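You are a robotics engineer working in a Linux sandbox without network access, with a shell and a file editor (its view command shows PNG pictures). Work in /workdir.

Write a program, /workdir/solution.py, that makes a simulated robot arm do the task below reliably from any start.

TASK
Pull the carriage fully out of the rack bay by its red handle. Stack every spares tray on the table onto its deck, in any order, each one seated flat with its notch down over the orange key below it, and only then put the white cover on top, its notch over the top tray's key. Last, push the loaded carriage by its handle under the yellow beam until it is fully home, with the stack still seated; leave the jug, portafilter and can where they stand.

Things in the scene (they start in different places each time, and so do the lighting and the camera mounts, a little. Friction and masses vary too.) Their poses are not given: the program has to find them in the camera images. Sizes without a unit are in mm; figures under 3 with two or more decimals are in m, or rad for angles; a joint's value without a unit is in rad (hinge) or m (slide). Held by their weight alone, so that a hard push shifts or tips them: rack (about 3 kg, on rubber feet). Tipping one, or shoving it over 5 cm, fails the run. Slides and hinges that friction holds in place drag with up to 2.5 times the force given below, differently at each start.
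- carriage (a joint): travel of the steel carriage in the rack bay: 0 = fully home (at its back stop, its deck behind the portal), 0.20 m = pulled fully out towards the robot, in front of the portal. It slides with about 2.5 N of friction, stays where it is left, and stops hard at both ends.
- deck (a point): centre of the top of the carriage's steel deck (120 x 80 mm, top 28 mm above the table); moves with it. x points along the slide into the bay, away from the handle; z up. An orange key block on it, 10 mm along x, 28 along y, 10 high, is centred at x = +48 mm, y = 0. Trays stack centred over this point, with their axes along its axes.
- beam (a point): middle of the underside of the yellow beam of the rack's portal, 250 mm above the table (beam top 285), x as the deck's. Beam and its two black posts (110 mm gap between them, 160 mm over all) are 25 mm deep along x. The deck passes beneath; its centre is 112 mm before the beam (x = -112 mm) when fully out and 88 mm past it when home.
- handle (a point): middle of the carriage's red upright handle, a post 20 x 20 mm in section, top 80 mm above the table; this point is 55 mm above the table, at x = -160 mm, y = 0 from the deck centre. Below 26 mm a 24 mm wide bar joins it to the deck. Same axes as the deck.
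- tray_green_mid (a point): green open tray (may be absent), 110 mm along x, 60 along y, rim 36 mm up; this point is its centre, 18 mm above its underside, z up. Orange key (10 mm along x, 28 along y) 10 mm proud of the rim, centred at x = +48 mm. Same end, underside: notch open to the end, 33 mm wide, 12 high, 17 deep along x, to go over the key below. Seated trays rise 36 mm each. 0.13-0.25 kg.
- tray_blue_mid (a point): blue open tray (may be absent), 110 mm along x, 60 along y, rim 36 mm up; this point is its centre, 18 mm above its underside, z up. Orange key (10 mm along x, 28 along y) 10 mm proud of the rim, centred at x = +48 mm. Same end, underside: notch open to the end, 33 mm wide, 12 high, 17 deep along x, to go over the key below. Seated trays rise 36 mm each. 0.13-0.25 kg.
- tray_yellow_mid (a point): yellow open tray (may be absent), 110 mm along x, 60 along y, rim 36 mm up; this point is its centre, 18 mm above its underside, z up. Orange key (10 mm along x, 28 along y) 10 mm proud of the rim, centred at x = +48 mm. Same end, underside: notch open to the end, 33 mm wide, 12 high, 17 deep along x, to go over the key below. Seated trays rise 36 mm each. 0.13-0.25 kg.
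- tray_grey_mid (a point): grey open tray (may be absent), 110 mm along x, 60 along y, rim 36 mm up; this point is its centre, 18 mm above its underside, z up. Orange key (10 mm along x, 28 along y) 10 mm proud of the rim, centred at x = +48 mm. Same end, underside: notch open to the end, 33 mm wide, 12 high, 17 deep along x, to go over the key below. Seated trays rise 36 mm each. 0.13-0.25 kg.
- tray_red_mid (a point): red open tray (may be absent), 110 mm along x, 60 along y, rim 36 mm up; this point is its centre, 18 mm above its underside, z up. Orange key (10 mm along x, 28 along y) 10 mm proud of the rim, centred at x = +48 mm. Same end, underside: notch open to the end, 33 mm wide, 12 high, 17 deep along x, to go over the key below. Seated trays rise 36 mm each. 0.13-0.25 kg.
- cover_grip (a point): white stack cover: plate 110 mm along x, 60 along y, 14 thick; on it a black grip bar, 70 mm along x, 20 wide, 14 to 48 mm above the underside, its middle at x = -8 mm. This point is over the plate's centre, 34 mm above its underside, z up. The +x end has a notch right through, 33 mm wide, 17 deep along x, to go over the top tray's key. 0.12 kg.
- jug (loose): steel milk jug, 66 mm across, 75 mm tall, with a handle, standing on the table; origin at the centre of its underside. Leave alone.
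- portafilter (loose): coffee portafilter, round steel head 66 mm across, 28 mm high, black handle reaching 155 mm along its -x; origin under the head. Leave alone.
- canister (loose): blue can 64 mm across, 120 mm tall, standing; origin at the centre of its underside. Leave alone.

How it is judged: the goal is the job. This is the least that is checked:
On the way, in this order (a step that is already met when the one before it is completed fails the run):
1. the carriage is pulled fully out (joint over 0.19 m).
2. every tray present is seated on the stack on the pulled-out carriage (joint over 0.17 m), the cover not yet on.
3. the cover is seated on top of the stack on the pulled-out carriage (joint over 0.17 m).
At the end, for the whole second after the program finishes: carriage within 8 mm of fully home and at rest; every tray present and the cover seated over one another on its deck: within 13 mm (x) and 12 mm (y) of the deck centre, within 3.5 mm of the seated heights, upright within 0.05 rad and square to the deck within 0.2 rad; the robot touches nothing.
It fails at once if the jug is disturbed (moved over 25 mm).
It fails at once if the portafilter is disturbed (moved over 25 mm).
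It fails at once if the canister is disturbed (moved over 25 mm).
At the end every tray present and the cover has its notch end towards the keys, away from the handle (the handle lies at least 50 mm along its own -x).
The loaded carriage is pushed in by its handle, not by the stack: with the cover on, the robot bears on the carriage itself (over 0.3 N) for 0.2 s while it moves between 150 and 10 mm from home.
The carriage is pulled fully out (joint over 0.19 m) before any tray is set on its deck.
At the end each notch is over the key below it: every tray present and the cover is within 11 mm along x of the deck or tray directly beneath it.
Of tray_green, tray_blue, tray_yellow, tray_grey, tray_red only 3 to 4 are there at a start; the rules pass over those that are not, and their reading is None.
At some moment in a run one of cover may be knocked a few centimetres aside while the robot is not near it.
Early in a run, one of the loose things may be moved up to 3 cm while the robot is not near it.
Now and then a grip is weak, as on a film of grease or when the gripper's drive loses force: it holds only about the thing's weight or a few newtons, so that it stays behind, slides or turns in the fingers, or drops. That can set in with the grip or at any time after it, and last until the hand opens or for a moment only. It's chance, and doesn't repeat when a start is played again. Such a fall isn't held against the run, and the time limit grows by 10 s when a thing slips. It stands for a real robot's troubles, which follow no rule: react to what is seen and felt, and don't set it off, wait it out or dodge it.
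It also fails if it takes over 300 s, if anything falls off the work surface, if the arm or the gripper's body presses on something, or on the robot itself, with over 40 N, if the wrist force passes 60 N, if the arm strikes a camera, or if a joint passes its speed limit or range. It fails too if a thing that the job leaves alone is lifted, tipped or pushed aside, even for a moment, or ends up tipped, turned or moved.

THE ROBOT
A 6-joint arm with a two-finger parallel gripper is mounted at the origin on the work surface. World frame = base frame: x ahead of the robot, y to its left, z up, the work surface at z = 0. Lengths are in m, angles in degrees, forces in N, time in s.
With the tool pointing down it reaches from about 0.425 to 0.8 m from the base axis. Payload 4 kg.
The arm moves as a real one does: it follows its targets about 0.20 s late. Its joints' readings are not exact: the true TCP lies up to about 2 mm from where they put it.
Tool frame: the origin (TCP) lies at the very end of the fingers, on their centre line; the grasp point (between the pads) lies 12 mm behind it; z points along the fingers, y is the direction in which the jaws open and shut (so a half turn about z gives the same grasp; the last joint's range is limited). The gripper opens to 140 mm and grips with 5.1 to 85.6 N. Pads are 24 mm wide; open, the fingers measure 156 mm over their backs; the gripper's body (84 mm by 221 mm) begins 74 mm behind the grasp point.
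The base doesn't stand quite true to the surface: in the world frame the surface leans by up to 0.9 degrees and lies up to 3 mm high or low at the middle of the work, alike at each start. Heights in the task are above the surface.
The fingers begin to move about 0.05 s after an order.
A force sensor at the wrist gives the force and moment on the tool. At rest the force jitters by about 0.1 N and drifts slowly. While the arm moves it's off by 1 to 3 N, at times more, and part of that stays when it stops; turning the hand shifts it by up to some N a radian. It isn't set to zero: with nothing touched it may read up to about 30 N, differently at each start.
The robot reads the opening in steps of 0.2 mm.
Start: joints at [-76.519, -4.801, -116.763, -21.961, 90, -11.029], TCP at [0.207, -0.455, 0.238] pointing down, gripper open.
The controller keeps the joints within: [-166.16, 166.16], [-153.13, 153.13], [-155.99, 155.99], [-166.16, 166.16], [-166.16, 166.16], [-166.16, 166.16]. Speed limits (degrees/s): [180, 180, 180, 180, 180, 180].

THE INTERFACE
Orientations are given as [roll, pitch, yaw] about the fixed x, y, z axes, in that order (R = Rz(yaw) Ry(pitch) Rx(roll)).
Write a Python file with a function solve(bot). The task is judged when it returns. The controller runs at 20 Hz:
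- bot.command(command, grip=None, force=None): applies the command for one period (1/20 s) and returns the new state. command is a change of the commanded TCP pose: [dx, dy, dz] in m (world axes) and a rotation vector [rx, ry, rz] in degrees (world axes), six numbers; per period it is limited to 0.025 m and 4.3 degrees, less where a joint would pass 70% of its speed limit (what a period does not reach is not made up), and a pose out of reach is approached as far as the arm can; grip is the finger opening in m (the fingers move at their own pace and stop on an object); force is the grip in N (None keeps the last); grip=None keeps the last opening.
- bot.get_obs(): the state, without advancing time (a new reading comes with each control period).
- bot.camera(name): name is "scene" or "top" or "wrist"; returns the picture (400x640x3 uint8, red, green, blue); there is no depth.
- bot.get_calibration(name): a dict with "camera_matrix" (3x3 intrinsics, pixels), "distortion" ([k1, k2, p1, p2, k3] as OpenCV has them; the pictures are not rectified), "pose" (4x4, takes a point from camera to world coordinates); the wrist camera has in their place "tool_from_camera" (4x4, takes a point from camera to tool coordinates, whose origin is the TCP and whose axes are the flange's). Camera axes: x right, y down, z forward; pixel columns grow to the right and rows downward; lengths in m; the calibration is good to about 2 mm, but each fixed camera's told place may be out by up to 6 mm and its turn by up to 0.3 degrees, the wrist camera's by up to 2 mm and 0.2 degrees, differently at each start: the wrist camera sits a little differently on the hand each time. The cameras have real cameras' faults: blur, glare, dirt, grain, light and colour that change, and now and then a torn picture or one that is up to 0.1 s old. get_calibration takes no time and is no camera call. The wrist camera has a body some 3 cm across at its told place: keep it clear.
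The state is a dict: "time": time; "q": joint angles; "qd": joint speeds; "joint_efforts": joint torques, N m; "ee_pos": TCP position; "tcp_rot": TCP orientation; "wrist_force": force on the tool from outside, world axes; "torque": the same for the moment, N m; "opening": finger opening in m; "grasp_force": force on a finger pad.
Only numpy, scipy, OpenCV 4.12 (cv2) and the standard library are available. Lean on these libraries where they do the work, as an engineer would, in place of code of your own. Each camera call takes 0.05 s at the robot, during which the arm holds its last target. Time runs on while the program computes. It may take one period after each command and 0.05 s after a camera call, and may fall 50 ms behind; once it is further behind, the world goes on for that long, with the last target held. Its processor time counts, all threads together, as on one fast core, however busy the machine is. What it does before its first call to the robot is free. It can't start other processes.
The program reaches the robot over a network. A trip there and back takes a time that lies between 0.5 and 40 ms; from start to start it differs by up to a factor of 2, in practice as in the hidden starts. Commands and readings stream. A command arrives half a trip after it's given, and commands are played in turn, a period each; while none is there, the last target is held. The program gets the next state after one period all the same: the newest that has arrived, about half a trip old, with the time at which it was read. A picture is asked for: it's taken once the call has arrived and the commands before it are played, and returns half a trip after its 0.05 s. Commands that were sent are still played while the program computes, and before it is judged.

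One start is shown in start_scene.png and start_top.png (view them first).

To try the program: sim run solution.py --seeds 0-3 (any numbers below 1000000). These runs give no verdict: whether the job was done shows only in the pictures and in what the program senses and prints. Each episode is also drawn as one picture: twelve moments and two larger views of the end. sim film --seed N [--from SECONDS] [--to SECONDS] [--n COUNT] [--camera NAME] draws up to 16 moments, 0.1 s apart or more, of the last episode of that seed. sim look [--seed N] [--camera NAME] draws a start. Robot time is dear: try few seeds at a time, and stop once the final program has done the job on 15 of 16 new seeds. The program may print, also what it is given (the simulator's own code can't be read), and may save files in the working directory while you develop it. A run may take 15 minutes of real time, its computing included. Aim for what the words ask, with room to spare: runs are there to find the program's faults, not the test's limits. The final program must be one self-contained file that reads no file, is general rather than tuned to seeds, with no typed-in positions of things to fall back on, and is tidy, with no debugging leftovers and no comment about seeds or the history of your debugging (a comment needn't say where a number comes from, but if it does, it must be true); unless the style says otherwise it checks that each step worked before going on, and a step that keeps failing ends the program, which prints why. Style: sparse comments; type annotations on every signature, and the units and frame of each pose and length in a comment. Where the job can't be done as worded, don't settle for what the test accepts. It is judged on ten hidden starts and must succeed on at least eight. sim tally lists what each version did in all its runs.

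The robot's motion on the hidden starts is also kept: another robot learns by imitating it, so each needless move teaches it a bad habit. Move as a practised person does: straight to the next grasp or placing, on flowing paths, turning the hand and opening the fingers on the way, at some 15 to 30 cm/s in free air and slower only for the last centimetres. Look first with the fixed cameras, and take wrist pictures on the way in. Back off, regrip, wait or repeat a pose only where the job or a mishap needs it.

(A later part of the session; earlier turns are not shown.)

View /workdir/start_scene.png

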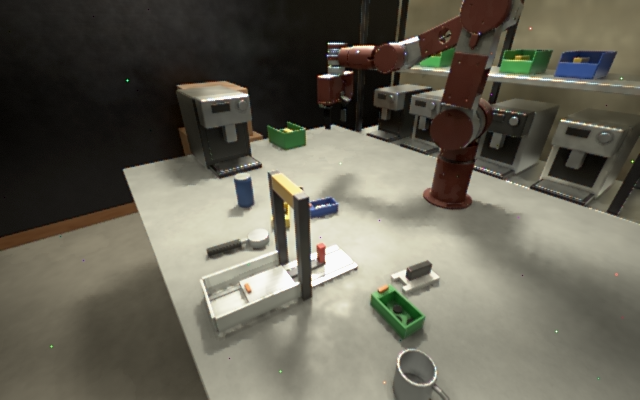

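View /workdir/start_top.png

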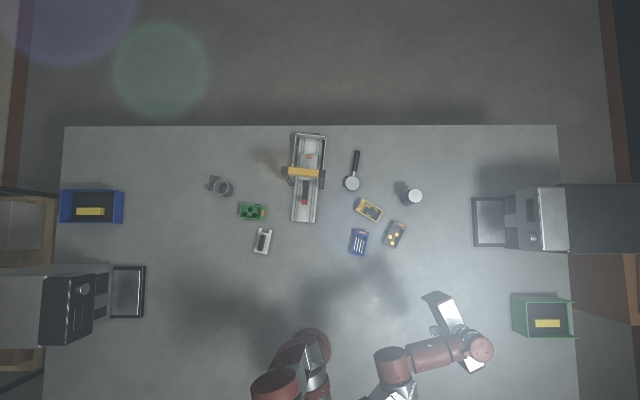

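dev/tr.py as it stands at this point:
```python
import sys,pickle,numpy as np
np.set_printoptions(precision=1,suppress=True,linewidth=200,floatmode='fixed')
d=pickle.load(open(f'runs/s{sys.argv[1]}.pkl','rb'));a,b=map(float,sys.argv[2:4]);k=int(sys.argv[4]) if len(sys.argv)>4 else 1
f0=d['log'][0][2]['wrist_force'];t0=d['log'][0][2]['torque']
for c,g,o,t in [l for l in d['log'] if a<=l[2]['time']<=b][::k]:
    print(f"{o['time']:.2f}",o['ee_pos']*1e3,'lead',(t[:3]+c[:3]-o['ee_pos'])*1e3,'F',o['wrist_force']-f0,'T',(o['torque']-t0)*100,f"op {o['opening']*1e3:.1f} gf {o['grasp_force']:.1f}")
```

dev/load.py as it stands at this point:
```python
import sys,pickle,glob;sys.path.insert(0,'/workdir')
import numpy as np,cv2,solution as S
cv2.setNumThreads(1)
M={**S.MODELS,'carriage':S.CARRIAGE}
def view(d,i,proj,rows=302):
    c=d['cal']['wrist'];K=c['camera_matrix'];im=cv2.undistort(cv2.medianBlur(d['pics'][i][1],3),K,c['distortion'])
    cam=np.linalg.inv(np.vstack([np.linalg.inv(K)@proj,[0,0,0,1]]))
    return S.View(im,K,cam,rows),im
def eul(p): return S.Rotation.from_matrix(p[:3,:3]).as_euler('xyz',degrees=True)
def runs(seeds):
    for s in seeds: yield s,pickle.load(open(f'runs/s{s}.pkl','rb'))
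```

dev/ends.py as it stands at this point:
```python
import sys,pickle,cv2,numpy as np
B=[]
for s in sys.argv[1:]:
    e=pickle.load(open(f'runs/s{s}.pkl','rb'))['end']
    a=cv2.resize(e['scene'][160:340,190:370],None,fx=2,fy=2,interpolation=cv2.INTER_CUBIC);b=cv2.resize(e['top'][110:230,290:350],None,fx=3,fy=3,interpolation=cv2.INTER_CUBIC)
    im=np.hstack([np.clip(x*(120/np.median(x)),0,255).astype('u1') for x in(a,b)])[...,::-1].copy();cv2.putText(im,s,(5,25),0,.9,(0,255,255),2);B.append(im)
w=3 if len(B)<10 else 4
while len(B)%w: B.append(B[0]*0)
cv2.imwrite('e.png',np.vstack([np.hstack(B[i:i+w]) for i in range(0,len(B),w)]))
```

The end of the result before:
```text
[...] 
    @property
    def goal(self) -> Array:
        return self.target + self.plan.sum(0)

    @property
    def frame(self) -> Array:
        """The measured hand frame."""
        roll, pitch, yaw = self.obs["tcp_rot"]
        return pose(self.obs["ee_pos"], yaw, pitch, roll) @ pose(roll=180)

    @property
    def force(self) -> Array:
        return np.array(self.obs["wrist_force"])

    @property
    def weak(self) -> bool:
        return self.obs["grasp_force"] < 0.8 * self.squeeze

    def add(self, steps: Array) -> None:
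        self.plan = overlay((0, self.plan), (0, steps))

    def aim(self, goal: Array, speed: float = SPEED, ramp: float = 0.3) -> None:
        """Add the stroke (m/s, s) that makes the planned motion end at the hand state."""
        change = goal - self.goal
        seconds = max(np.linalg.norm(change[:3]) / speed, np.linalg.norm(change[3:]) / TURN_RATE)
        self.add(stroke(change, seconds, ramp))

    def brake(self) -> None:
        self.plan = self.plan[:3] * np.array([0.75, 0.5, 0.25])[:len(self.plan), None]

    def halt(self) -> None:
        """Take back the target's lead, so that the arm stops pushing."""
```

```bash
cd /workdir && python3 dev/tr.py 223 10.6 11.7; echo; python3 dev/tr.py 223 15.2 16.1; echo; python3 dev/tr.py 221 11.4 12.4; cat > dev/t_close.py <<'E'
import pickle,glob,numpy as np
for f in sorted(glob.glob('runs/s*.pkl')):
    L=pickle.load(open(f,'rb'))['log']
    for i in range(1,len(L)):
        if L[i][1]==0 and L[i-1][1]>0:
            seg=L[i:i+40];k=next((j for j,l in enumerate(seg) if l[2]['grasp_force']>3),None)
            if k is None: continue
            print(f[5:-4],'%.1f'%seg[0][2]['time'],' '.join('%.1f/%.0f'%(l[2]['opening']*1e3,l[2]['grasp_force']) for l in seg[max(k-1,0):k+7]))
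E
python3 dev/t_close.py
```

```text
10.60 [ 502.6 -375.4   53.1] lead [ -1.1  -1.0 -33.7] F [-0.3 -0.0 -0.2] T [20.1 10.3  7.7] op 87.9 gf 0.0
10.65 [ 502.5 -375.6   45.3] lead [ -1.0  -0.9 -29.9] F [0.0 0.2 0.4] T [19.7  9.2  7.3] op 87.9 gf 0.0
10.70 [ 502.3 -375.5   37.7] lead [ -0.8  -0.9 -24.5] F [-0.1 -0.2  0.1] T [20.0  9.8  8.0] op 87.9 gf 0.0
10.75 [ 502.0 -375.3   30.5] lead [ -0.5  -1.1 -18.3] F [-0.5 -0.2 -0.4] T [19.2  8.3  7.9] op 87.9 gf 0.0
10.80 [ 501.6 -375.0   24.2] lead [ -0.0  -1.4 -12.2] F [-0.3 -0.4 -1.0] T [19.3  9.3  8.0] op 87.9 gf 0.0
10.85 [ 501.2 -374.7   19.2] lead [ 0.4 -1.8 -7.2] F [-0.2  0.3 -1.3] T [21.5  9.9  8.1] op 87.9 gf 0.0
10.90 [ 501.1 -374.7   16.1] lead [ 0.4 -1.7 -4.1] F [-0.5  0.2 -1.1] T [21.3 10.2  7.5] op 87.9 gf 0.0
10.95 [ 501.4 -375.2   14.6] lead [ 0.1 -1.2 -2.6] F [-0.3  0.2 -0.8] T [20.6  9.9  7.6] op 87.9 gf 0.0
11.00 [ 501.8 -375.8   14.2] lead [-0.3 -0.7 -2.2] F [-0.1  0.3 -0.3] T [19.8  9.3  8.3] op 87.7 gf 0.0
11.05 [ 502.2 -376.2   14.0] lead [-0.7 -0.2 -2.0] F [-0.3  0.0  0.1] T [19.7  8.8  7.8] op 81.8 gf 0.0
11.10 [ 502.3 -376.4   13.8] lead [-0.8 -0.0 -1.8] F [-0.1 -0.1  0.0] T [20.2  9.5  7.8] op 72.6 gf 0.0
11.15 [ 502.3 -376.5   13.7] lead [-0.8  0.1 -1.7] F [-0.7  0.6  1.9] T [37.0 27.5  7.0] op 64.9 gf 27.4
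11.20 [ 502.4 -376.6   13.7] lead [-0.9  0.2 -1.7] F [-1.0  1.0  2.7] T [48.8 39.0  7.0] op 64.9 gf 27.3
11.25 [ 502.5 -376.7   13.7] lead [-1.0  0.3 -1.1] F [-1.0  0.9  3.1] T [51.7 41.8  6.8] op 64.9 gf 27.3
11.30 [ 502.6 -376.8   13.7] lead [-1.0  0.3  1.3] F [-1.1  1.3  3.8] T [58.3 46.1  6.6] op 64.9 gf 27.3
11.35 [ 502.4 -376.7   13.5] lead [-0.8  0.4  6.9] F [ 0.5 -1.3 -0.0] T [ -5.0 -21.7 -49.1] op 60.7 gf 23.4
11.40 [ 502.1 -376.6   13.2] lead [-0.4  0.5 15.4] F [-0.2 -0.0  0.8] T [13.5  9.5  8.7] op 59.9 gf 21.8
11.45 [ 501.7 -376.3   13.3] lead [ 0.4  0.4 25.5] F [ 0.1 -0.3 -1.9] T [15.6  5.8  8.2] op 59.9 gf 21.4
11.50 [ 500.7 -375.4   14.5] lead [ 1.8 -0.0 35.0] F [-0.6  0.1 -3.5] T [20.3 11.8  7.2] op 59.9 gf 21.3
11.55 [ 500.4 -374.9   18.6] lead [ 2.6 -0.0 41.6] F [-0.3  0.6 -4.0] T [23.0 13.7  7.8] op 59.9 gf 21.3
11.60 [ 500.8 -375.3   25.8] lead [ 2.5  0.7 44.6] F [-0.6  0.3 -3.4] T [17.0 16.2  8.3] op 59.9 gf 30.0
11.65 [ 501.5 -376.0   34.9] lead [ 2.0  1.6 43.5] F [-0.1 -0.3 -2.9] T [ 9.6 10.5  7.4] op 59.9 gf 30.0
11.70 [ 502.0 -376.0   44.5] lead [ 1.5  1.6 38.6] F [-0.9  0.7 -1.5] T [14.3 12.4  7.4] op 59.9 gf 30.0

15.24 [ 503.8 -376.0   18.5] lead [ 0.9 -1.4 -6.5] F [-0.4  0.4 -1.3] T [21.7 11.7  7.9] op 87.9 gf 0.0
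15.29 [ 503.8 -376.1   15.6] lead [ 0.8 -1.3 -3.6] F [-0.3  0.3 -1.0] T [21.5 10.9  7.8] op 87.9 gf 0.0
15.34 [ 504.3 -376.5   14.3] lead [ 0.4 -0.9 -2.3] F [-0.2  0.4 -0.9] T [19.8 10.2  7.6] op 87.9 gf 0.0
15.39 [ 504.8 -377.1   14.0] lead [-0.1 -0.3 -2.0] F [-0.2  0.5 -0.2] T [19.5  8.9  7.8] op 87.7 gf 0.0
15.44 [ 505.2 -377.4   13.9] lead [-0.5  0.0 -1.9] F [-0.0  0.2 -0.1] T [19.5  9.0  7.6] op 81.8 gf 0.0
15.49 [ 505.3 -377.6   13.7] lead [-0.7  0.2 -1.7] F [-0.3 -0.1 -0.0] T [20.2  8.9  7.2] op 72.6 gf 0.0
15.54 [ 505.4 -377.6   13.5] lead [-0.7  0.2 -1.5] F [-0.3  0.1 -0.2] T [20.3  9.6  7.7] op 62.0 gf 0.0
15.59 [ 505.4 -377.7   13.5] lead [-0.7  0.3 -1.5] F [-0.8  0.6  0.9] T [33.0 28.5  6.7] op 59.9 gf 30.0
15.64 [ 505.5 -377.7   13.5] lead [-0.8  0.3 -1.5] F [-1.0  0.7  2.2] T [40.9 38.2  7.0] op 59.9 gf 30.0
15.69 [ 505.5 -377.8   13.5] lead [-0.8  0.4 -0.9] F [-1.2  0.8  2.9] T [46.0 42.9  7.9] op 59.9 gf 30.0
15.74 [ 505.5 -377.8   13.5] lead [-0.9  0.4  1.4] F [-1.4  1.0  3.6] T [50.9 48.0  7.0] op 59.9 gf 30.0
15.79 [ 505.5 -377.8   13.5] lead [-0.9  0.4  6.5] F [-1.2  0.9  3.7] T [49.4 46.9  7.5] op 59.9 gf 30.0
15.84 [ 505.5 -377.8   13.5] lead [-0.9  0.4 14.4] F [-0.6  0.1  2.6] T [30.5 26.8  7.3] op 59.9 gf 30.0
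15.89 [ 505.1 -377.4   13.5] lead [-0.3  0.3 24.0] F [ 0.1 -0.2 -0.9] T [ 7.5 -0.6  8.1] op 59.9 gf 30.0
15.94 [ 504.0 -376.4   14.4] lead [ 1.2  0.8 33.4] F [-0.6  0.2 -3.3] T [19.4 10.6  6.8] op 59.9 gf 30.0
15.99 [ 503.4 -375.7   17.9] lead [ 2.8  3.8 40.1] F [-0.9  0.7 -4.1] T [22.7 14.6  6.9] op 59.9 gf 30.0
16.04 [ 503.8 -375.9   24.8] lead [ 4.3 10.5 42.8] F [-0.5  0.3 -4.1] T [19.9 11.3  8.2] op 59.9 gf 30.0
16.09 [ 504.4 -376.5   33.8] lead [ 6.3 20.3 41.7] F [-0.5 -0.9 -2.7] T [ 8.9 10.6  8.0] op 59.9 gf 30.0

11.44 [ 504.2 -369.6   37.4] lead [ -0.7   0.3 -24.2] F [ 0.3  0.4 -0.3] T [-44.1 -15.7  -3.5] op 87.9 gf 0.0
11.49 [ 503.9 -369.4   30.4] lead [ -0.4   0.0 -18.2] F [ 0.4  1.0 -0.6] T [-46.0 -16.3  -2.2] op 87.9 gf 0.0
11.54 [ 503.5 -369.1   24.3] lead [  0.0  -0.3 -12.3] F [ 0.3  1.4 -0.8] T [-47.4 -16.0  -2.8] op 87.9 gf 0.0
11.59 [ 503.1 -368.6   19.4] lead [ 0.4 -0.7 -7.4] F [ 0.0  1.5 -0.9] T [-44.9 -14.8  -2.6] op 87.9 gf 0.0
11.64 [ 503.0 -368.4   16.2] lead [ 0.5 -0.9 -4.2] F [ 0.2  1.2 -0.7] T [-43.2 -14.5  -2.4] op 87.9 gf 0.0
11.69 [ 503.2 -368.7   14.6] lead [ 0.3 -0.7 -2.6] F [ 0.3  0.8 -0.3] T [-44.3 -15.6  -3.5] op 87.9 gf 0.0
11.74 [ 503.6 -369.2   14.1] lead [-0.1 -0.2 -2.1] F [0.6 0.5 0.2] T [-46.6 -15.2  -3.0] op 87.7 gf 0.0
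11.79 [ 504.0 -369.5   14.0] lead [-0.5  0.1 -2.0] F [0.5 0.6 0.4] T [-46.0 -17.2  -2.8] op 81.8 gf 0.0
11.84 [ 504.2 -369.6   13.8] lead [-0.7  0.3 -1.8] F [0.4 0.9 0.4] T [-45.3 -16.5  -2.4] op 72.6 gf 0.0
11.89 [ 504.3 -369.7   13.7] lead [-0.7  0.4 -1.7] F [0.2 1.3 1.6] T [-36.3  -7.9  -2.2] op 65.1 gf 27.4
11.94 [ 504.3 -369.8   13.7] lead [-0.8  0.4 -1.7] F [-0.5  1.6  2.6] T [-31.0   5.3  -2.9] op 64.9 gf 27.3
11.99 [ 504.4 -369.8   13.7] lead [-0.9  0.5 -1.1] F [-0.2  1.8  3.0] T [-28.9   6.6  -2.6] op 64.9 gf 27.3
12.04 [ 504.4 -369.9   13.7] lead [-0.9  0.5  1.3] F [-0.3  1.7  3.8] T [-26.0  10.6  -3.4] op 64.9 gf 27.3
12.09 [ 504.5 -369.9   13.7] lead [-0.9  0.6  6.7] F [-0.4  1.7  3.6] T [-27.9   8.7  -2.4] op 64.9 gf 27.3
12.14 [ 504.5 -369.9   13.7] lead [-0.9  0.6 15.0] F [0.6 0.8 2.7] T [-47.4 -11.8  -2.7] op 64.9 gf 27.3
12.19 [ 503.9 -369.5   13.7] lead [-0.6 -0.0 25.1] F [ 1.0  0.3 -1.1] T [-50.8 -28.1  -2.8] op 64.9 gf 27.4
12.24 [ 502.6 -368.3   14.4] lead [-0.0 -1.8 35.1] F [ 0.5  0.6 -3.8] T [-47.9 -13.0  -3.3] op 64.9 gf 27.3
12.29 [ 502.0 -367.5   18.1] lead [-1.0 -4.0 42.1] F [ 0.0  1.5 -3.9] T [-43.5  -8.8  -3.1] op 64.9 gf 27.3
12.34 [ 502.4 -367.8   25.3] lead [-3.9 -5.8 45.1] F [-0.0  1.1 -2.9] T [-46.6 -13.6  -2.3] op 64.9 gf 27.3
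12.39 [ 503.1 -368.7   34.6] lead [-7.3 -7.3 43.8] F [ 1.1  0.6 -1.8] T [-49.4 -20.5  -3.4] op 64.9 gf 27.3
s1 4.8 26.5/0 20.0/25 20.0/25 20.0/25 20.0/25 20.0/25 20.0/25 20.0/25
s1 10.7 69.1/0 59.9/30 59.9/30 59.9/30 59.9/30 59.9/30 59.9/30 59.9/30
s1 17.1 69.1/0 59.9/30 59.9/30 59.9/30 59.9/30 59.9/30 59.9/30 59.9/30
s1 22.9 69.1/0 59.9/30 59.9/30 59.9/30 59.9/30 59.9/17 59.9/9 61.6/0
s1 23.8 69.1/0 59.9/30 59.9/30 59.9/30 59.9/30 59.9/30 59.9/30 59.9/30
s1 29.6 69.1/0 59.9/30 59.9/30 59.9/30 59.9/30 59.9/30 59.9/30 59.9/30
s1 35.7 22.5/0 20.0/30 20.0/30 20.0/30 20.0/30 20.0/30 20.0/30 20.0/30
s1 41.3 26.5/0 20.0/25 20.0/25 20.0/25 20.0/25 20.0/25 20.0/25 20.0/25
s1 52.3 41.1/0 30.5/8 23.0/26 23.0/26 23.0/26 23.0/26 23.0/26 23.0/26
s11 4.7 26.5/0 20.0/25 20.0/25 20.0/25 20.0/25 20.0/25 20.0/25 20.0/25
s11 10.3 69.1/0 59.9/30 59.9/30 59.9/30 59.9/30 59.9/30 59.9/30 59.9/30
s11 17.1 69.1/0 59.9/30 59.9/30 59.9/30 59.9/30 59.9/30 59.9/30 59.9/30
s11 23.1 69.1/0 59.9/30 59.9/30 59.9/30 59.9/30 59.9/30 59.9/30 59.9/30
s11 28.7 69.1/0 59.9/30 59.9/30 59.9/30 59.9/30 59.9/30 59.9/30 59.9/30
s11 35.5 22.5/0 20.0/30 20.0/30 20.0/30 20.0/24 20.0/22 20.0/22 20.0/22
s11 41.1 26.5/0 20.0/25 20.0/25 20.0/25 20.0/25 20.0/25 20.0/25 20.0/25
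s20 4.8 30.0/0 20.0/26 20.0/25 20.0/25 20.0/25 20.0/25 20.0/25 20.0/25
s20 6.2 30.0/0 20.0/27
s20 8.0 30.0/0 20.0/27 20.0/25 20.0/25 20.0/25 20.0/25 20.0/25 20.0/25
s20 14.2 62.0/0 59.9/30 59.9/30 59.9/30 59.9/30 59.9/30 59.9/30 59.9/30
s20 20.3 62.0/0 59.9/30 59.9/30 59.9/30 59.9/30 59.9/30 59.9/30 59.9/30
s20 27.2 70.1/0 59.9/31 59.9/30 59.9/30 59.9/30 59.9/30 59.9/30 59.9/30
s20 33.5 62.0/1 59.9/30 59.9/30 59.9/30 59.9/30 59.9/30 59.9/30 59.9/30
s20 39.6 26.1/0 20.0/30 20.0/30 20.0/30 20.0/30 20.0/16 20.0/15 20.2/0
s20 40.5 26.1/0 20.0/30 20.0/30 20.0/30 20.0/30 20.0/30 20.0/30 20.0/30
s20 46.0 30.0/0 20.0/27 20.0/25 20.0/25 20.0/25 20.0/25 20.0/25 20.0/25
s21 4.9 28.2/2 20.0/25 20.0/25 20.0/25 20.0/25 20.0/25 20.0/25 20.0/25
s21 6.3 28.2/0 20.0/25 20.0/25 20.0/25
s21 8.0 28.2/0 20.0/25 20.0/25 20.0/25 20.0/25 20.0/25 20.0/25 20.0/25
s21 13.5 60.3/1 59.9/30 59.9/30 59.9/30 59.9/30 59.9/30 59.9/30 59.9/30
s21 19.6 68.2/0 59.9/30 59.9/30 59.9/30 59.9/30 59.9/30 59.9/30 59.9/30
s21 26.3 60.3/1 59.9/30 59.9/30 59.9/30 59.9/30 59.9/30 59.9/30 59.9/30
s21 36.8 122.9/0 112.3/5 111.7/30 111.7/30 111.7/30 111.7/30 111.7/30 111.7/30
s21 46.8 140.0/3 139.2/4 132.5/5 122.9/4 112.3/1 109.8/30 109.8/30 109.8/30
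s21 56.5 60.3/0 59.9/30 59.9/30 59.9/30 59.9/30 59.9/30 59.9/30 59.9/30
s21 64.0 68.2/0 59.9/30 59.9/30 59.9/30 59.9/30 59.9/30 59.9/30 59.9/30
s21 70.4 70.8/0 60.3/3 59.9/30 59.9/30 59.9/30 59.9/30 59.9/30 59.9/30
s21 76.3 24.2/0 20.0/30 20.0/30 20.0/30 20.0/30 20.0/30 20.0/30 20.0/30
s21 81.9 28.2/0 20.0/25 20.0/25 20.0/25 20.0/25 20.0/25 20.0/25 20.0/25
s211 5.2 28.2/0 20.0/25 20.0/25 20.0/25 20.0/25 20.0/25 20.0/25 20.0/25
s211 10.9 60.3/0 59.9/30 59.9/30 59.9/30 59.9/30 59.9/30 59.9/30 59.9/30
s211 17.4 60.3/2 59.9/30 59.9/30 59.9/30 59.9/30 59.9/30 59.9/30 59.9/30
s211 23.2 60.3/0 59.9/30 59.9/30 59.9/30 59.9/30 59.9/30 59.9/30 59.9/30
s211 29.1 60.3/0 59.9/30 59.9/30 59.9/30 59.9/30 59.9/30 59.9/30 59.9/30
s211 35.2 24.2/0 20.0/30 20.0/30 20.0/30 20.0/30 20.0/30 20.0/30 20.0/30
s211 41.0 28.2/0 20.0/25 20.0/25 20.0/25 20.0/25 20.0/25 20.0/25 20.0/25
s22 4.8 28.2/0 20.0/25 20.0/25 20.0/25 20.0/25 20.0/25 20.0/25 20.0/25
s22 6.2 28.2/0 20.0/25 20.0/25
s22 7.9 28.2/0 20.0/25 20.0/25 20.0/25 20.0/25 20.0/25 20.0/25 20.0/25
s22 13.6 60.3/2 59.9/30 59.9/30 59.9/30 59.9/30 59.9/30 59.9/30 59.9/30
s22 19.7 68.2/0 59.9/30 59.9/30 59.9/30 59.9/30 59.9/30 59.9/30 59.9/30
s22 26.1 60.3/0 59.9/30 59.9/30 59.9/30 59.9/30 59.9/30 59.9/30 59.9/30
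s22 33.3 68.2/0 59.9/30 59.9/30 59.9/30 59.9/30 59.9/30 59.9/30 59.9/30
s22 39.5 60.3/2 59.9/30 59.9/30 59.9/30 59.9/30 59.9/30 59.9/30 59.9/30
s22 41.7 62.0/0 59.7/30 59.7/30 59.7/30 75.3/0 87.2/0 87.7/0 87.9/0
s22 45.1 60.3/0 59.9/30 59.9/30 59.9/30 59.9/30 59.9/30 59.9/30 59.9/30
s22 55.8 122.9/0 112.3/6 111.7/30 111.7/30 111.7/30 111.7/30 111.7/30 111.7/30
s22 65.6 112.3/2 109.8/30 109.8/30 109.8/30 109.8/30 109.8/30 109.8/30 109.8/30
s22 73.2 60.3/1 59.9/30 59.9/30 59.9/30 59.9/30 59.9/30 59.9/30 59.9/30
s22 81.4 24.2/0 20.0/30 20.0/30 20.0/30 20.0/30 20.0/30 20.0/30 20.0/30
s22 87.2 28.2/0 20.0/25 20.0/25 20.0/25 20.0/25 20.0/25 20.0/25 20.0/25
s221 5.3 30.0/0 20.0/26 20.0/25 20.0/25 20.0/25 20.0/25 20.0/25 20.0/25
s221 11.7 72.6/0 65.1/27 64.9/27 64.9/27 64.9/27 64.9/27 64.9/27 64.9/27
s221 16.4 62.0/0 59.9/30 59.9/30 59.9/30 59.9/30 59.9/30 59.9/30 59.9/30
s221 23.1 62.0/0 59.9/30 59.9/30 59.9/30 59.9/30 59.9/30 59.9/30 59.9/30
s221 29.3 62.0/0 59.9/30 59.9/30 59.9/30 59.9/30 59.9/30 59.9/30 59.9/30
s221 35.7 26.1/0 20.0/30 20.0/30 20.0/30 20.0/30 20.0/30 20.0/30 20.0/30
s221 41.4 30.0/0 20.0/27 20.0/25 20.0/25 20.0/25 20.0/25 20.0/25 20.0/25
s223 5.3 30.0/0 20.0/27 20.0/25 20.0/25 20.0/25 20.0/25 20.0/25 20.0/25
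s223 10.9 72.6/0 64.9/27 64.9/27 64.9/27 64.9/27 60.7/23 59.9/22 59.9/21
s223 15.3 62.0/0 59.9/30 59.9/30 59.9/30 59.9/30 59.9/30 59.9/30 59.9/30
s223 22.2 62.0/0 59.9/30 59.9/30 59.9/30 59.9/30 59.9/30 59.9/30 59.9/30
s223 28.3 62.0/0 59.9/30 59.9/30 59.9/30 59.9/30 59.9/6 59.9/3 60.3/0
s223 29.2 62.0/0 59.9/30 59.9/30 59.9/30 59.9/30 59.9/30 59.9/30 59.9/30
s223 35.0 26.1/0 20.0/30 20.0/30 20.0/30 20.0/30 20.0/30 20.0/30 20.0/30
s223 40.3 30.0/0 20.0/27 20.0/25 20.0/25 20.0/25 20.0/25 20.0/25 20.0/25
s23 4.8 30.0/0 20.0/27 20.0/25 20.0/25 20.0/25 20.0/25 20.0/25 20.0/25
s23 6.2 30.0/0 20.0/27
s23 8.0 30.0/0 20.0/27 20.0/25 20.0/25 20.0/25 20.0/25 20.0/25 20.0/25
s23 13.4 62.0/0 59.9/30 59.9/30 59.9/30 59.9/30 59.9/30 59.9/30 59.9/30
s23 19.6 62.0/0 59.9/30 59.9/30 59.9/30 59.9/30 59.9/14 59.9/11 60.3/0
s23 20.5 62.0/0 59.9/30 59.9/30 59.9/30 59.9/30 59.9/30 59.9/30 59.9/30
s23 26.6 62.0/1 59.9/30 59.9/30 59.9/30 59.9/30 59.9/30 59.9/30 59.9/30
s23 32.6 26.1/0 20.0/30 20.0/30 20.0/30 20.0/30 20.0/30 20.0/30 20.0/30
s23 48.7 114.0/0 109.8/30 109.8/30 109.8/30 109.8/30 109.8/30 109.8/30 109.8/30
s23 62.3 26.1/0 20.0/30 20.0/30 20.0/30 20.0/30 20.0/30 20.0/30 20.0/30
s23 68.2 30.0/0 20.0/26 20.0/25 20.0/25 20.0/25 20.0/25 20.0/25 20.0/25
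s3 4.7 26.5/0 20.0/25 20.0/25 20.0/25 20.0/25 20.0/25 20.0/25 20.0/25
s3 11.4 69.1/0 59.9/30 59.9/30 59.9/30 59.9/30 59.9/30 59.9/30 59.9/30
s3 17.4 69.1/0 59.9/30 59.9/30 59.9/30 59.9/30 59.9/30 59.9/30 59.9/30
s3 23.0 69.1/0 59.9/30 59.9/30 59.9/30 59.9/30 59.9/30 59.9/30 59.9/30
s3 28.5 69.1/0 59.9/30 59.9/30 59.9/30 59.9/30 59.9/30 59.9/30 59.9/30
s3 34.6 22.5/0 20.0/30 20.0/30 20.0/30 20.0/30 20.0/30 20.0/30 20.0/30
s3 40.5 26.5/0 20.0/25 19.8/25 20.0/25 19.8/25 20.0/25 19.8/25 19.8/25
s3 52.8 59.9/3 58.4/4 51.1/5 41.3/4 30.5/2 19.4/1 8.6/1
s30 5.0 28.2/0 20.0/25 20.0/25 20.0/25 20.0/25 20.0/25 20.0/25 20.0/25
s30 15.6 60.3/2 59.9/30 59.9/30 59.9/30 59.9/30 59.9/30 59.9/30 59.9/30
s30 21.9 70.8/0 60.3/4 59.9/30 59.9/30 59.9/30 59.9/30 59.9/30 59.9/30
s30 27.7 60.3/0 59.9/30 59.9/30 59.9/30 59.9/30 59.9/30 59.9/30 59.9/30
s30 33.5 24.2/0 20.0/30 20.0/30 20.0/30 20.0/22 20.0/7 20.7/0 27.5/0
s30 34.3 24.2/0 20.0/30 20.0/30 20.0/30 20.0/30 20.0/30 20.0/30 20.0/30
s30 39.4 28.2/0 20.0/25 20.0/25 20.0/25 20.0/25 20.0/25 20.0/25 20.0/25
s31 4.5 26.5/0 20.0/25 20.0/25 20.0/25 20.0/25 20.0/25 20.0/25 20.0/25
s31 10.1 69.1/0 59.9/30 59.9/30 59.9/30 59.9/30 59.9/30 59.9/30 59.9/30
s31 16.2 69.1/0 59.9/30 59.9/30 59.9/30 59.9/30 59.9/30 59.9/8 59.9/7
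s31 17.1 69.1/0 59.9/30 59.9/30 59.9/30 59.9/30 59.9/30 59.9/30 59.9/30
s31 23.5 69.1/0 59.9/30 59.9/30 59.9/30 59.9/30 59.9/30 59.9/30 59.9/30
s31 29.0 69.1/2 59.9/30 59.9/30 59.9/30 59.9/30 59.9/30 59.9/30 59.9/30
s31 34.8 22.5/0 20.0/30 20.0/30 20.0/30 20.0/30 20.0/30 20.0/30 20.0/30
s31 40.6 26.5/0 20.0/25 20.0/25 20.0/25 20.0/25 20.0/25 20.0/25 20.0/25
s32 4.7 28.2/0 20.0/25 20.0/25 20.0/25 20.0/25 20.0/25 20.0/25 20.0/25
s32 10.3 60.3/1 59.9/30 59.9/30 59.9/30 59.9/30 59.9/30 59.9/30 59.9/30
s32 16.9 60.3/1 59.9/30 59.9/30 59.9/30 59.9/30 59.9/30 59.9/30 59.9/30
s32 23.1 60.3/3 59.9/30 59.9/30 59.9/30 59.9/30 59.9/30 59.9/30 59.9/30
s32 41.1 24.2/0 20.0/30 20.0/30 20.0/30 20.0/30 20.0/30 20.0/30 20.0/30
s32 46.4 28.2/0 20.0/25 20.0/25 20.0/25 20.0/25 20.0/25 20.0/25 20.0/25
s33 4.7 28.2/0 20.0/25 20.0/25 20.0/25 20.0/25 20.0/25 20.0/25 20.0/25
s33 10.1 60.3/2 59.9/30 59.9/30 59.9/30 59.9/30 59.9/12 59.9/10 59.9/10
s33 11.0 60.3/0 59.9/30 59.9/30 59.9/30 59.9/30 59.9/30 59.9/30 59.9/30
s33 17.4 60.3/0 59.9/30 59.9/30 59.9/30 59.9/30 59.9/30 59.9/30 59.9/30
s33 23.3 60.3/0 59.9/30 59.9/30 59.9/30 59.9/30 59.9/30 59.9/30 59.9/30
s33 29.2 24.2/0 20.0/30 20.0/30 20.0/30 20.0/30 20.0/12 20.0/10 20.7/0
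s33 30.1 24.2/0 20.0/30 20.0/30 20.0/30 20.0/30 20.0/30 20.0/30 20.0/30
s33 35.5 28.2/0 20.0/25 20.0/25 20.0/25 20.0/25 20.0/25 20.0/25 20.0/25
s4 4.7 28.2/0 20.0/25 20.0/25 20.0/25 20.0/25 20.0/25 20.0/25 20.0/25
s4 8.8 28.2/0 20.0/25 20.0/25 20.0/25 20.0/25 20.0/25 20.0/25 20.0/25
s4 13.5 60.3/0 59.9/30 59.9/30 59.9/30 59.9/30 59.9/30 59.9/30 59.9/30
s4 19.5 60.3/1 59.9/30 59.9/30 59.9/20 59.9/14 59.9/14 59.9/14 59.9/14
s4 24.8 60.3/0 59.9/30 59.9/30 59.9/30 59.9/30 59.9/30 59.9/30 59.9/30
s4 31.2 24.2/0 20.0/30 20.0/30 20.0/30 20.0/30 20.0/30 20.0/30 20.0/30
s4 37.2 28.2/0 19.8/25 19.8/25 19.8/25 19.8/25 19.8/25 19.8/25 19.8/25
s6 4.6 26.5/0 20.0/25 20.0/25 20.0/25 20.0/25 20.0/25 20.0/25 20.0/25
s6 8.7 26.5/0 19.8/25 19.8/25 19.8/25 19.8/25 19.8/25 19.8/25 19.8/25
s6 13.2 69.1/0 59.9/30 59.9/30 59.9/30 59.9/30 59.9/30 59.9/30 59.9/30
s6 19.5 69.1/0 59.9/30 59.9/30 59.9/30 59.9/30 59.9/30 59.9/30 59.9/30
s6 25.8 69.1/0 60.1/30 60.1/30 60.1/30 60.1/30 60.1/30 60.1/30 60.1/30
s6 31.7 69.1/0 59.9/30 59.9/30 59.9/30 59.9/30 59.9/30 59.9/30 59.9/30
s6 38.0 22.5/0 20.0/30 20.0/30 20.0/30 20.0/30 20.0/30 20.0/30 20.0/30
s6 44.4 26.5/0 20.0/25 20.0/25 20.0/25 20.0/25 20.0/25 20.0/25 20.0/25
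s8 4.8 30.0/0 20.0/27 20.0/25 20.0/25 20.0/25 20.0/25 20.0/25 20.0/25
s8 10.4 62.0/0 59.9/30 59.9/30 59.9/30 59.9/30 59.9/30 59.9/30 59.9/30
s8 17.2 62.0/0 59.9/30 59.9/30 59.9/30 59.9/30 59.9/30 59.9/30 59.9/30
s8 23.4 62.0/0 59.9/30 59.9/30 59.9/30 59.9/30 59.9/30 59.9/30 59.9/30
s8 29.2 26.1/0 20.0/30 20.0/30 20.0/30 20.0/30 20.0/30 20.0/30 20.0/30
s8 34.6 30.0/0 20.0/28 20.0/25 20.0/25 20.0/25 20.0/25 20.0/25 20.0/25
s8 45.5 23.0/0 20.0/30 20.0/30 20.0/30 20.0/30 20.0/30 20.0/30 20.0/30
s9 4.6 26.5/0 20.0/25 20.0/25 20.0/25 20.0/25 20.0/25 20.0/25 20.0/25
s9 10.2 69.1/0 59.9/30 59.9/30 59.9/30 59.9/30 59.9/30 59.9/30 59.9/30
s9 16.9 69.1/0 59.9/30 59.9/30 59.9/30 59.9/30 59.9/30 59.9/30 59.9/30
s9 23.6 69.1/0 59.9/30 59.9/30 59.9/30 59.9/30 59.9/30 59.9/30 59.9/30
s9 30.1 22.5/0 20.0/30 20.0/30 20.0/30 20.0/30 20.0/30 20.0/30 20.0/30
s9 35.9 26.5/0 20.0/25 20.0/25 20.0/25 20.0/25 20.0/25 20.0/25 20.0/25
```

```bash
cd /workdir && sed -n 325,384p solution.py; python3 - <<'E'
import pickle,numpy as np
np.set_printoptions(precision=1,suppress=True)
for s,t in((223,11.1),(223,13.3),(223,15.6),(221,11.9),(221,14.0),(221,16.6)):
    L=pickle.load(open(f'runs/s{s}.pkl','rb'))['log'];l=min(L,key=lambda l:abs(l[2]['time']-t));print(s,t,np.array(l[2]['q']),l[2]['tcp_rot'],l[3]*[1e3,1e3,1e3,1,1])
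E
grep "search\|see_on" runs/s223.txt | head -22 | cut -c1-150;  grep "see_on" runs/s221.txt
```

```bash
cd /workdir && python3 - <<'E'
import pickle,numpy as np,cv2
B=[pickle.load(open(f'runs/s{s}.pkl','rb'))['pics'][0][1][...,::-1][60:330,130:510] for s in(221,223)]
cv2.imwrite('m.png',cv2.resize(np.hstack(B),None,fx=2,fy=2,interpolation=cv2.INTER_CUBIC))
E
```

View /workdir/m.png

```text
            frame, total = frame @ twist(step * unit), total + step
        return Fit(frame, float(np.mean((mass > 0.25) & (abs(offset - jacobian @ step) < 0.5))))

    def refine(self, model: Model, guess: Array, slack: Sequence[float]) -> Fit:
        """The best edge fit from a few starts around the guess."""
        starts = [(0, 0, 0), (0.002, 0, 0), (-0.002, 0, 0), (0, 0.0015, 0), (0, -0.0015, 0)]  # m, thing frame
        return max((self.align(model, guess @ pose(start), slack) for start in starts), key=lambda f: f.score)


class Failed(Exception):
    """A step that cannot be completed."""


class Awkward(Exception):
    """A thing lies so that it cannot be gripped in the usual way."""


class Dropped(Exception):
    """The load has left the fingers."""


# A hand state is [x, y, z of the TCP in m, yaw, lean in degrees]; a positive lean points the fingers forwards.
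# The hand frame is at the TCP, with x towards the wrist camera and z up the fingers.
PERIOD = 0.05  # s
SPEED, TURN_RATE = 0.27, 78.0  # m/s and degrees/s in free air
MAX_LEAN = 40.0  # degrees
PADS, WRIST = np.array([0, 0, 0.012]), np.array([0, 0, 0.3])  # the grasp point and the wrist: m, hand frame
FINGER = np.array([(x, y, z) for z, thick in ((-0.001, 0.009), (0.086, 0.018))  # m from the left pad's tip, hand axes
                   for x in (-0.014, 0.014) for y in (-0.001, thick)])
UP = np.array([0, 0, 1.0, 0, 0])


def hand_frame(state: Array) -> Array:
    return pose(state[:3], state[3], -state[4])


def hand_state(frame: Array) -> Array:
    """The state nearest to a hand frame that the last joint and the limit on leaning allow."""
    x, y = frame[:2, 3]
    base = np.degrees(np.arctan2(y, x) - np.arcsin(0.096 / np.hypot(x, y)))  # the arm's plane is 96 mm off its axis
    yaw = base + np.clip(wrap(yaw_of(frame, 1) - 90 - base), -164, 164)
    return np.r_[frame[:3, 3], yaw, np.clip(-pitch_of(frame), -MAX_LEAN, MAX_LEAN)]


def stroke(change: Array, seconds: float, ramp: float = 0.4) -> Array:
    """Steps, one a period, that make a change in seconds + ramp with smooth ends."""
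    shape = np.convolve(np.ones(max(1, int(np.ceil(seconds / PERIOD)))), np.hanning(round(ramp / PERIOD) + 2)[1:-1])
    return np.outer(shape / shape.sum(), change)


def overlay(*parts: tuple[int, Array]) -> Array:
    """Sum of strokes, each given with the period in which it starts."""
    total = np.zeros((max(start + len(steps) for start, steps in parts), 5))
    for start, steps in parts:
        total[start:start + len(steps)] += steps
    return total


class Arm:
    """Plays overlapping strokes, so that moves flow into each other and can be corrected under way."""
223 11.1 [ -45.6   43.1 -102.3  -55.5   90.  -113.5] [180.    0.   67.9] [ 501.5 -376.4   12.    67.8    0. ]
223 13.3 [ -45.4   42.  -102.4  -54.5   90.  -113.7] [179.9   0.   68.3] [ 503.6 -374.4   14.2   68.3   -0. ]
223 15.6 [ -45.5   43.5 -101.6  -55.2   90.  -114.1] [179.9   0.   68.7] [ 504.7 -377.4   12.    68.7   -0. ]
221 11.9 [ -45.    42.9 -102.9  -55.9   90.  -141.9] [180.    0.1  96.8] [ 503.5 -369.3   12.    96.8    0. ]
221 14.0 [ -46.6   41.1 -104.   -55.1   89.9 -143.3] [-180.     0.    96.7] [ 490.8 -380.3   15.4   96.7   -0.1]
221 16.6 [ -46.6   42.6 -103.6  -56.2   90.  -130.9] [180.    0.   84.3] [ 491.6 -380.7   12.    84.3    0. ]
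  0.00     pic2 search ['portal'] [0.82] (725.0 -5.0 0.0 | r0.0 p0.0 y-2.70) 0.039s
  0.00     pic2 search ['green'] [0.32] (668.0 374.0 0.0 | r0.0 p0.0 y125.30) 0.100s
  0.00     pic2 search ['blue'] [0.79] (591.0 -251.0 0.0 | r0.0 p0.0 y106.40) 0.103s
  0.00     pic2 search ['yellow'] [0.81] (502.0 -369.0 0.0 | r0.0 p0.0 y80.30) 0.094s
  0.00     pic2 search ['red'] [0.29] (663.0 314.0 0.0 | r0.0 p0.0 y-125.30) 0.100s
  0.00     pic2 search ['grey'] [0.54] (605.0 243.0 0.0 | r0.0 p0.0 y38.00) 0.080s
  0.00     pic2 search ['cover'] [0.86] (465.0 -209.0 0.0 | r0.0 p0.0 y42.30) 0.072s
  0.00     pic2 search ['can'] [0.80] (645.0 -456.0 0.0 | r0.0 p0.0 y-73.70) 0.072s
  0.00     pic2 search ['green'] [0.32] (668.0 374.0 0.0 | r0.0 p0.0 y125.30) 0.163s
  0.00     pic2 search ['red'] [0.29] (663.0 314.0 0.0 | r0.0 p0.0 y-125.30) 0.200s
  0.00     pic2 search ['grey'] [0.54] (605.0 243.0 0.0 | r0.0 p0.0 y38.00) 0.216s
  0.00     pic3 search ['grey'] [0.61] (608.0 238.0 0.0 | r0.0 p0.0 y38.00) 0.008s
  4.32     pic4 search ['carriage'] [0.92] (778.6 -12.5 28.0 | r0.0 p0.0 y-2.70) 0.004s
  5.16     pic5 search ['carriage'] [0.89] (781.4 -13.3 28.0 | r0.0 p0.0 y-2.81) 0.004s
  7.81     pic6 search ['carriage'] [0.84] (613.2 -3.9 28.0 | r0.0 p0.0 y-3.03) 0.008s
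 10.06     pic7 search ['yellow'] [0.83] (501.7 -375.2 0.0 | r0.0 p0.0 y79.00) 0.018s
 10.06 see_on_table ['yellow'] -> (501.5 -376.4 0.0 | r0.0 p0.0 y79.84)
 14.45     pic8 search ['yellow'] [0.84] (503.7 -377.4 0.0 | r0.0 p0.0 y68.05) 0.020s
 14.45 see_on_table ['yellow'] -> (504.7 -377.4 0.0 | r0.0 p0.0 y68.66)
 18.93     pic10 search ['cover'] [0.84] (465.7 -214.2 0.0 | r0.0 p0.0 y42.30) 0.012s
 18.93     pic10 search ['grey'] [0.55] (605.7 237.8 0.0 | r0.0 p0.0 y38.00) 0.008s
 18.93     pic10 search ['blue'] [0.77] (591.7 -255.2 0.0 | r0.0 p0.0 y107.70) 0.004s
 10.05 see_on_table ['grey'] -> (503.8 -369.1 0.0 | r0.0 p0.0 y84.73)
 10.94 see_on_table ['grey'] -> (503.5 -369.3 0.0 | r0.0 p0.0 y84.81)
 15.54 see_on_table ['grey'] -> (491.6 -380.7 0.0 | r0.0 p0.0 y84.31)
 22.17 see_on_table ['red'] -> (469.5 211.7 0.0 | r0.0 p0.0 y113.48)
 28.34 see_on_table ['blue'] -> (450.2 -222.2 0.0 | r0.0 p0.0 y-49.64)
 34.77 see_on_table ['cover'] -> (484.8 375.2 0.0 | r0.0 p0.0 y-53.09)
```

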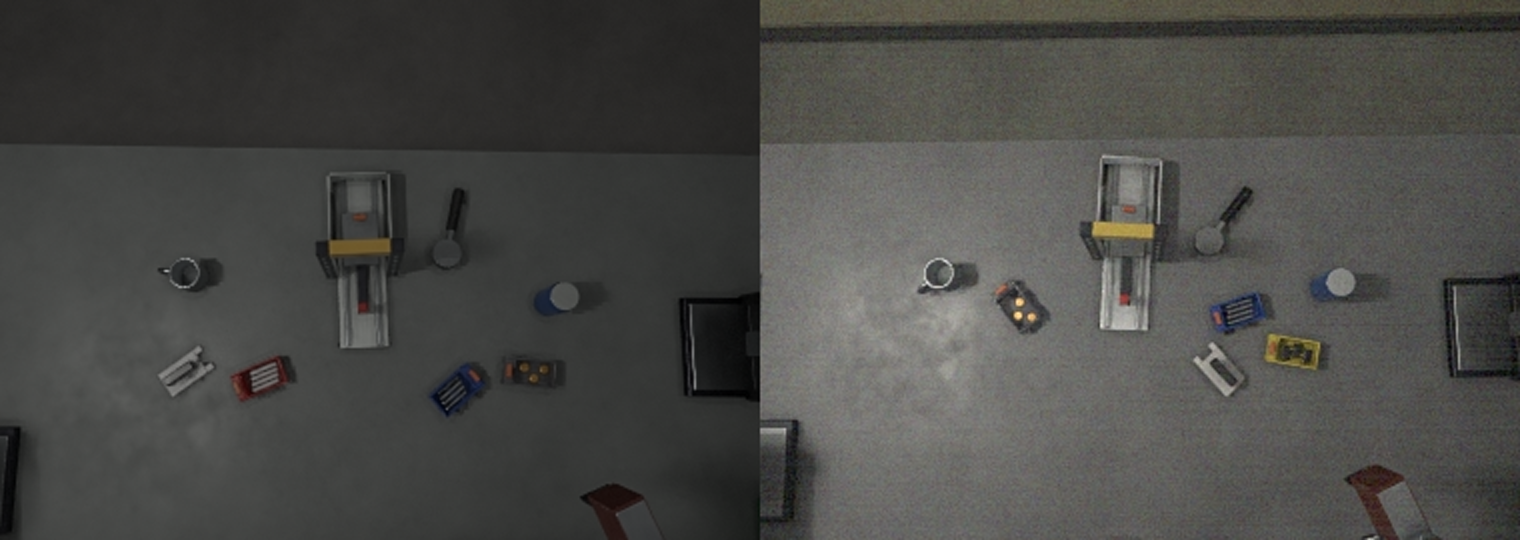

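```bash
cd /workdir && cat dev/t_surv2.py; sed -n 1,40p dev/t_route.py; grep -n "Block(" solution.py
```

```text
import sys,glob,time;sys.path.insert(0,'dev')
from load import *
from t_faint import cases
M=np.mean([c[2]['pose'] for c in cases[:25]],0);u,_,v=np.linalg.svd(M[:3,:3]);M[:3,:3]=u@v;cal=dict(cases[0][2],pose=M)
class J(S.Job):
    def __init__(s): pass
    def fixed_view(s,camera='top',count=1): return S.View(s.im,cal['camera_matrix'],cal['pose'])
    def seconded(s,n,f): s.note+=' [%s %.2f]'%(n,f.score);return False
B=[];slots=np.array([(.6,.25),(.47,.22),(.49,.37)])
for f in sorted(glob.glob('looks2/t*.png')):
    s=f[8:-4];j=J();j.im=cv2.imread(f)[...,::-1].copy();j.note=''
    try: j.survey()
    except S.Failed: print(s,'FAILED');j.loose={};j.can=np.eye(4)
    odd=[(n,p[:2,3].round(2),round(S.yaw_of(p))) for n,p in j.loose.items() if np.linalg.norm(slots-(p[0,3],abs(p[1,3])),axis=1).min()>.06 or abs(S.yaw_of(p))>118]
    if j.note or odd or j.doubtful or np.linalg.norm(j.can[:2,3]-(.655,-.43))>.09: print(s,len(j.loose)-1,j.doubtful,j.note,odd,j.can[:2,3].round(2))
    if len(j.loose)<5:
        v=j.fixed_view();im=cv2.resize(np.clip(j.im[170:285,190:440,::-1]*(125/np.median(j.im[170:285,190:440])),0,255).astype('u1'),None,fx=1.7,fy=1.7,interpolation=cv2.INTER_CUBIC)
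        for p in[*j.loose.values(),j.can]: cv2.circle(im,tuple(((v.project(p[:3,3]+(0,0,.03))-(190,170))*1.7).astype(int)),27,(0,255,255),1)
        cv2.putText(im,s,(3,15),0,.5,(0,255,255),1);B.append(im)
print(len(B))
while len(B)%5: B.append(B[0]*0)
cv2.imwrite('m.png',np.vstack([np.hstack(B[i:i+5]) for i in range(0,len(B),5)]))
import sys,re;sys.path.insert(0,'dev')
from load import *
class A:
    plan=np.zeros((0,5));opening=0;load_width=.02
    @property
    def frame(s): return S.hand_frame(s.goal)
    def brake(s): pass
class J(S.Job):
    def __init__(s): s.arm=A()
def mk(s,deck,cov):
    d=pickle.load(open(f'runs/s{s}.pkl','rb'));j=J();j.deck=deck;j.portal=deck@S.pose((-.088,0,-.028));j.can=S.pose((.66,-.46,0));j.loose={}
    j.stack={str(k):S.pose((-.002,0,.036*k)) for k in range(4)};j.arm.goal=d['log'][-1][3]
    j.spots={str(i):f[3] for i,f in enumerate(d['fits'][:8]) if f[2] in S.MODELS and f[4]>.6}
    held=np.linalg.inv(j.arm.frame)@cov;print(j.arm.goal.round(3),held[:3,3].round(3),eul(held).round());return j,held
r=S.route
def rr(start,goal,hover,sink,shape,blocks,back):
    print(' route',start.round(3),goal.round(3),hover)
    for st in(start,np.r_[goal[:2],hover,goal[3:]]): print('  ',[round(float(b.distance(S.apply(S.hand_frame(st),shape)).min()),3) for b in blocks],S.stretch(st[None]))
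    w=r(start,goal,hover,sink,shape,blocks,back);print('  ',w is not None);return w
S.route=rr
j,h=mk(1,S.pose((.7983,.0559,.028),7.9),S.pose((.777,.0283,.1702),31.35));print(j.can_stack('cover',h))
j2,h2=mk(3,S.pose((.7889,-.0089,.028),1.65),S.pose((.6415,-.1105,.0396),-117.8,4.5,118.8));j2.arm.load_width=.11
for jj,hh in((j,h),(j2,h2)):
    try: jj.lower('cover',hh) if jj.can_stack('cover',hh) else jj.set_down('cover',hh)
    except Exception as e: print(repr(e))
828:        return Block(self.portal, (0.29, 0.04), 0.02)
832:        out = [Block(self.portal, (0.0125, 0.08), 0.285), Block(self.can, (0.033, 0.033), 0.12),
833:               Block(self.deck @ pose(HANDLE), (0.01, 0.01), self.deck[2, 3] + 0.052),
834:               Block(seat, (0.057, 0.032), seat[2, 3] + 0.048 * ("cover" in self.stack)),
835:               Block(seat @ pose((0.048, 0, 0)), (0.007, 0.016), seat[2, 3] + KEY_HEIGHT)]
836:        return out + [Block(level(frame, 0), (0.059, 0.034), apply(frame, BOX)[:, 2].max())
```

```bash
cd /workdir && cat dev/t_faint.py | head -30; cat > dev/mk_starts.py <<'E'
import sys,glob;sys.path.insert(0,'dev')
from load import *
from t_faint import cases
M=np.mean([c[2]['pose'] for c in cases[:25]],0);u,_,v=np.linalg.svd(M[:3,:3]);M[:3,:3]=u@v;cal=dict(cases[0][2],pose=M)
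class J(S.Job):
    def __init__(s): pass
    def fixed_view(s,camera='top',count=1): return S.View(s.im,s.cal['camera_matrix'],s.cal['pose'])
    def seconded(s,n,f): return False
out={}
L=[(str(c[0]),c[1],c[2]) for c in cases]+[(f[8:-4],cv2.imread(f)[...,::-1].copy(),cal) for f in sorted(glob.glob('looks2/t*.png'))]
for s in(211,221,223):
    d=pickle.load(open(f'runs/s{s}.pkl','rb'));L.append((f'r{s}',d['pics'][0][1],d['cal']['top']))
for s,im,c in L:
    j=J();j.im,j.cal=im,c
    try: j.survey();out[s]=dict(loose=j.loose,can=j.can,portal=j.portal,deck=j.deck)
    except S.Failed: print(s,'failed')
pickle.dump(out,open('dev/starts.pkl','wb'));print(len(out))
E
python3 dev/mk_starts.py
```

```text
import sys,glob,time;sys.path.insert(0,'dev')
from load import *
cases=[]
for s in range(16):
    d=pickle.load(open(f'data/s{s}.pkl','rb'));cases.append((str(s),np.median(d['img']['top'],0).astype('u1'),d['cal']['top']))
for s,d in runs([20,21,22,23,30,31,32,33,211]): cases.append((str(s),np.median([p[1] for p in d['pics'][:3]],0).astype('u1'),d['cal']['top']))
cal0=cases[0][2]
for f in sorted(glob.glob('looks/t*.png')): cases.append((f[7:-4],cv2.imread(f)[...,::-1].copy(),cal0))
def first(v):
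    p=v.search(S.PORTAL,[S.pose(yaw=a) for a in range(-40,41,8)],v.busy(S.WORKSPACE,.15,.285),2)
    loc=S.apply(np.linalg.inv(p.pose),S.WORKSPACE);W=S.WORKSPACE[(abs(loc[:,1])>.09)|(loc[:,0]<-.22)];pl=v.busy(W,.2)
    return W,{n:v.search(m,S.AROUND,pl,3) for n,m in {**S.MODELS,'can':S.CAN}.items()}
if __name__=='__main__':
  out=[]
  for s,im,cal in cases:
    v=S.View(im,cal['camera_matrix'],cal['pose']);W,F=first(v)
    sure={n:f for n,f in F.items() if f.score>.56 or n not in S.TRAYS};nt=len(sure)-2
    P=W[np.all([np.linalg.norm(W[:,:2]-f.pose[:2,3],axis=1)>.09 for f in sure.values()],0)]
    r=np.linalg.norm(P,axis=1);P=P[(r>.42)&(r<.8)]
    o=[];t=time.time()
    for n in S.TRAYS:
        if n not in sure:
            f=v.search(S.TRAYS[n],S.AROUND,v.busy(P,.5),3);o.append('%s %.2f(%.2f %.2f)'%(n,f.score,*f.pose[:2,3]))
    print(s,nt,'min %.2f'%min(f.score for f in sure.values()),' '.join(o),'%.2fs'%(time.time()-t),flush=True)
148
```

```bash
cd /workdir && cat > dev/t_grasp.py <<'E'
import sys;sys.path.insert(0,'dev')
from load import *
class J(S.Job):
    def __init__(s): pass
st=pickle.load(open('dev/starts.pkl','rb'));n=0;Y=[]
for s,d in st.items():
    j=J();j.loose=dict(d['loose']);j.can=d['can'];j.portal=d['portal'];j.deck=j.portal@S.pose((-.112,0,.028));j.stack={}
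    while j.loose:
        name=j.next_name() if hasattr(j,'next_name') else max(j.loose,key=lambda n:(n!='cover',S.gap(j.loose[n],j.deck)))
        th=j.loose[name];Y.append(S.yaw_of(th))
        g=S.hand_state(th@S.pose((0,0,S.GRIPS[name].height)));pts=S.apply(S.hand_frame(g),S.hand_shape(S.GRIPS[name].opening,0))
        cl=[b.distance(pts).min()*1e3 for b in j.blocks(name)];true=(np.linalg.norm(pts[pts[:,2]<.125,:2]-j.can[:2,3],axis=1).min()-.032)*1e3
        try:
            h=np.linalg.inv(th)@S.hand_frame(j.grasp_state(name));r='shift %.0f turn %.0f lean %.0f'%(S.apply(h,S.PADS)[0]*1e3,S.yaw_of(h),S.pitch_of(h));plain=abs(h[0,3])<.001 and abs(S.yaw_of(h))<1
        except S.Awkward: r='awkward';plain=False
        if not plain or true<15: n+=not plain;print(s,name,'yaw %.0f'%S.yaw_of(th),r,'| block',int(np.argmin(cl)),'%.0f'%min(cl),'round can %.0f'%true)
        j.stack[name]=np.linalg.inv(j.deck)@j.seat();del j.loose[name]
print(n,len(Y),min(Y),max(Y))
E
python3 dev/t_grasp.py
```

```text
156 grey yaw -113 shift -8 turn 24 lean -0 | block 1 2 round can 14
335 red yaw 85 shift 0 turn 24 lean -0 | block 1 1 round can 9
2 666 -114.69999999999999 114.69999999999999
```

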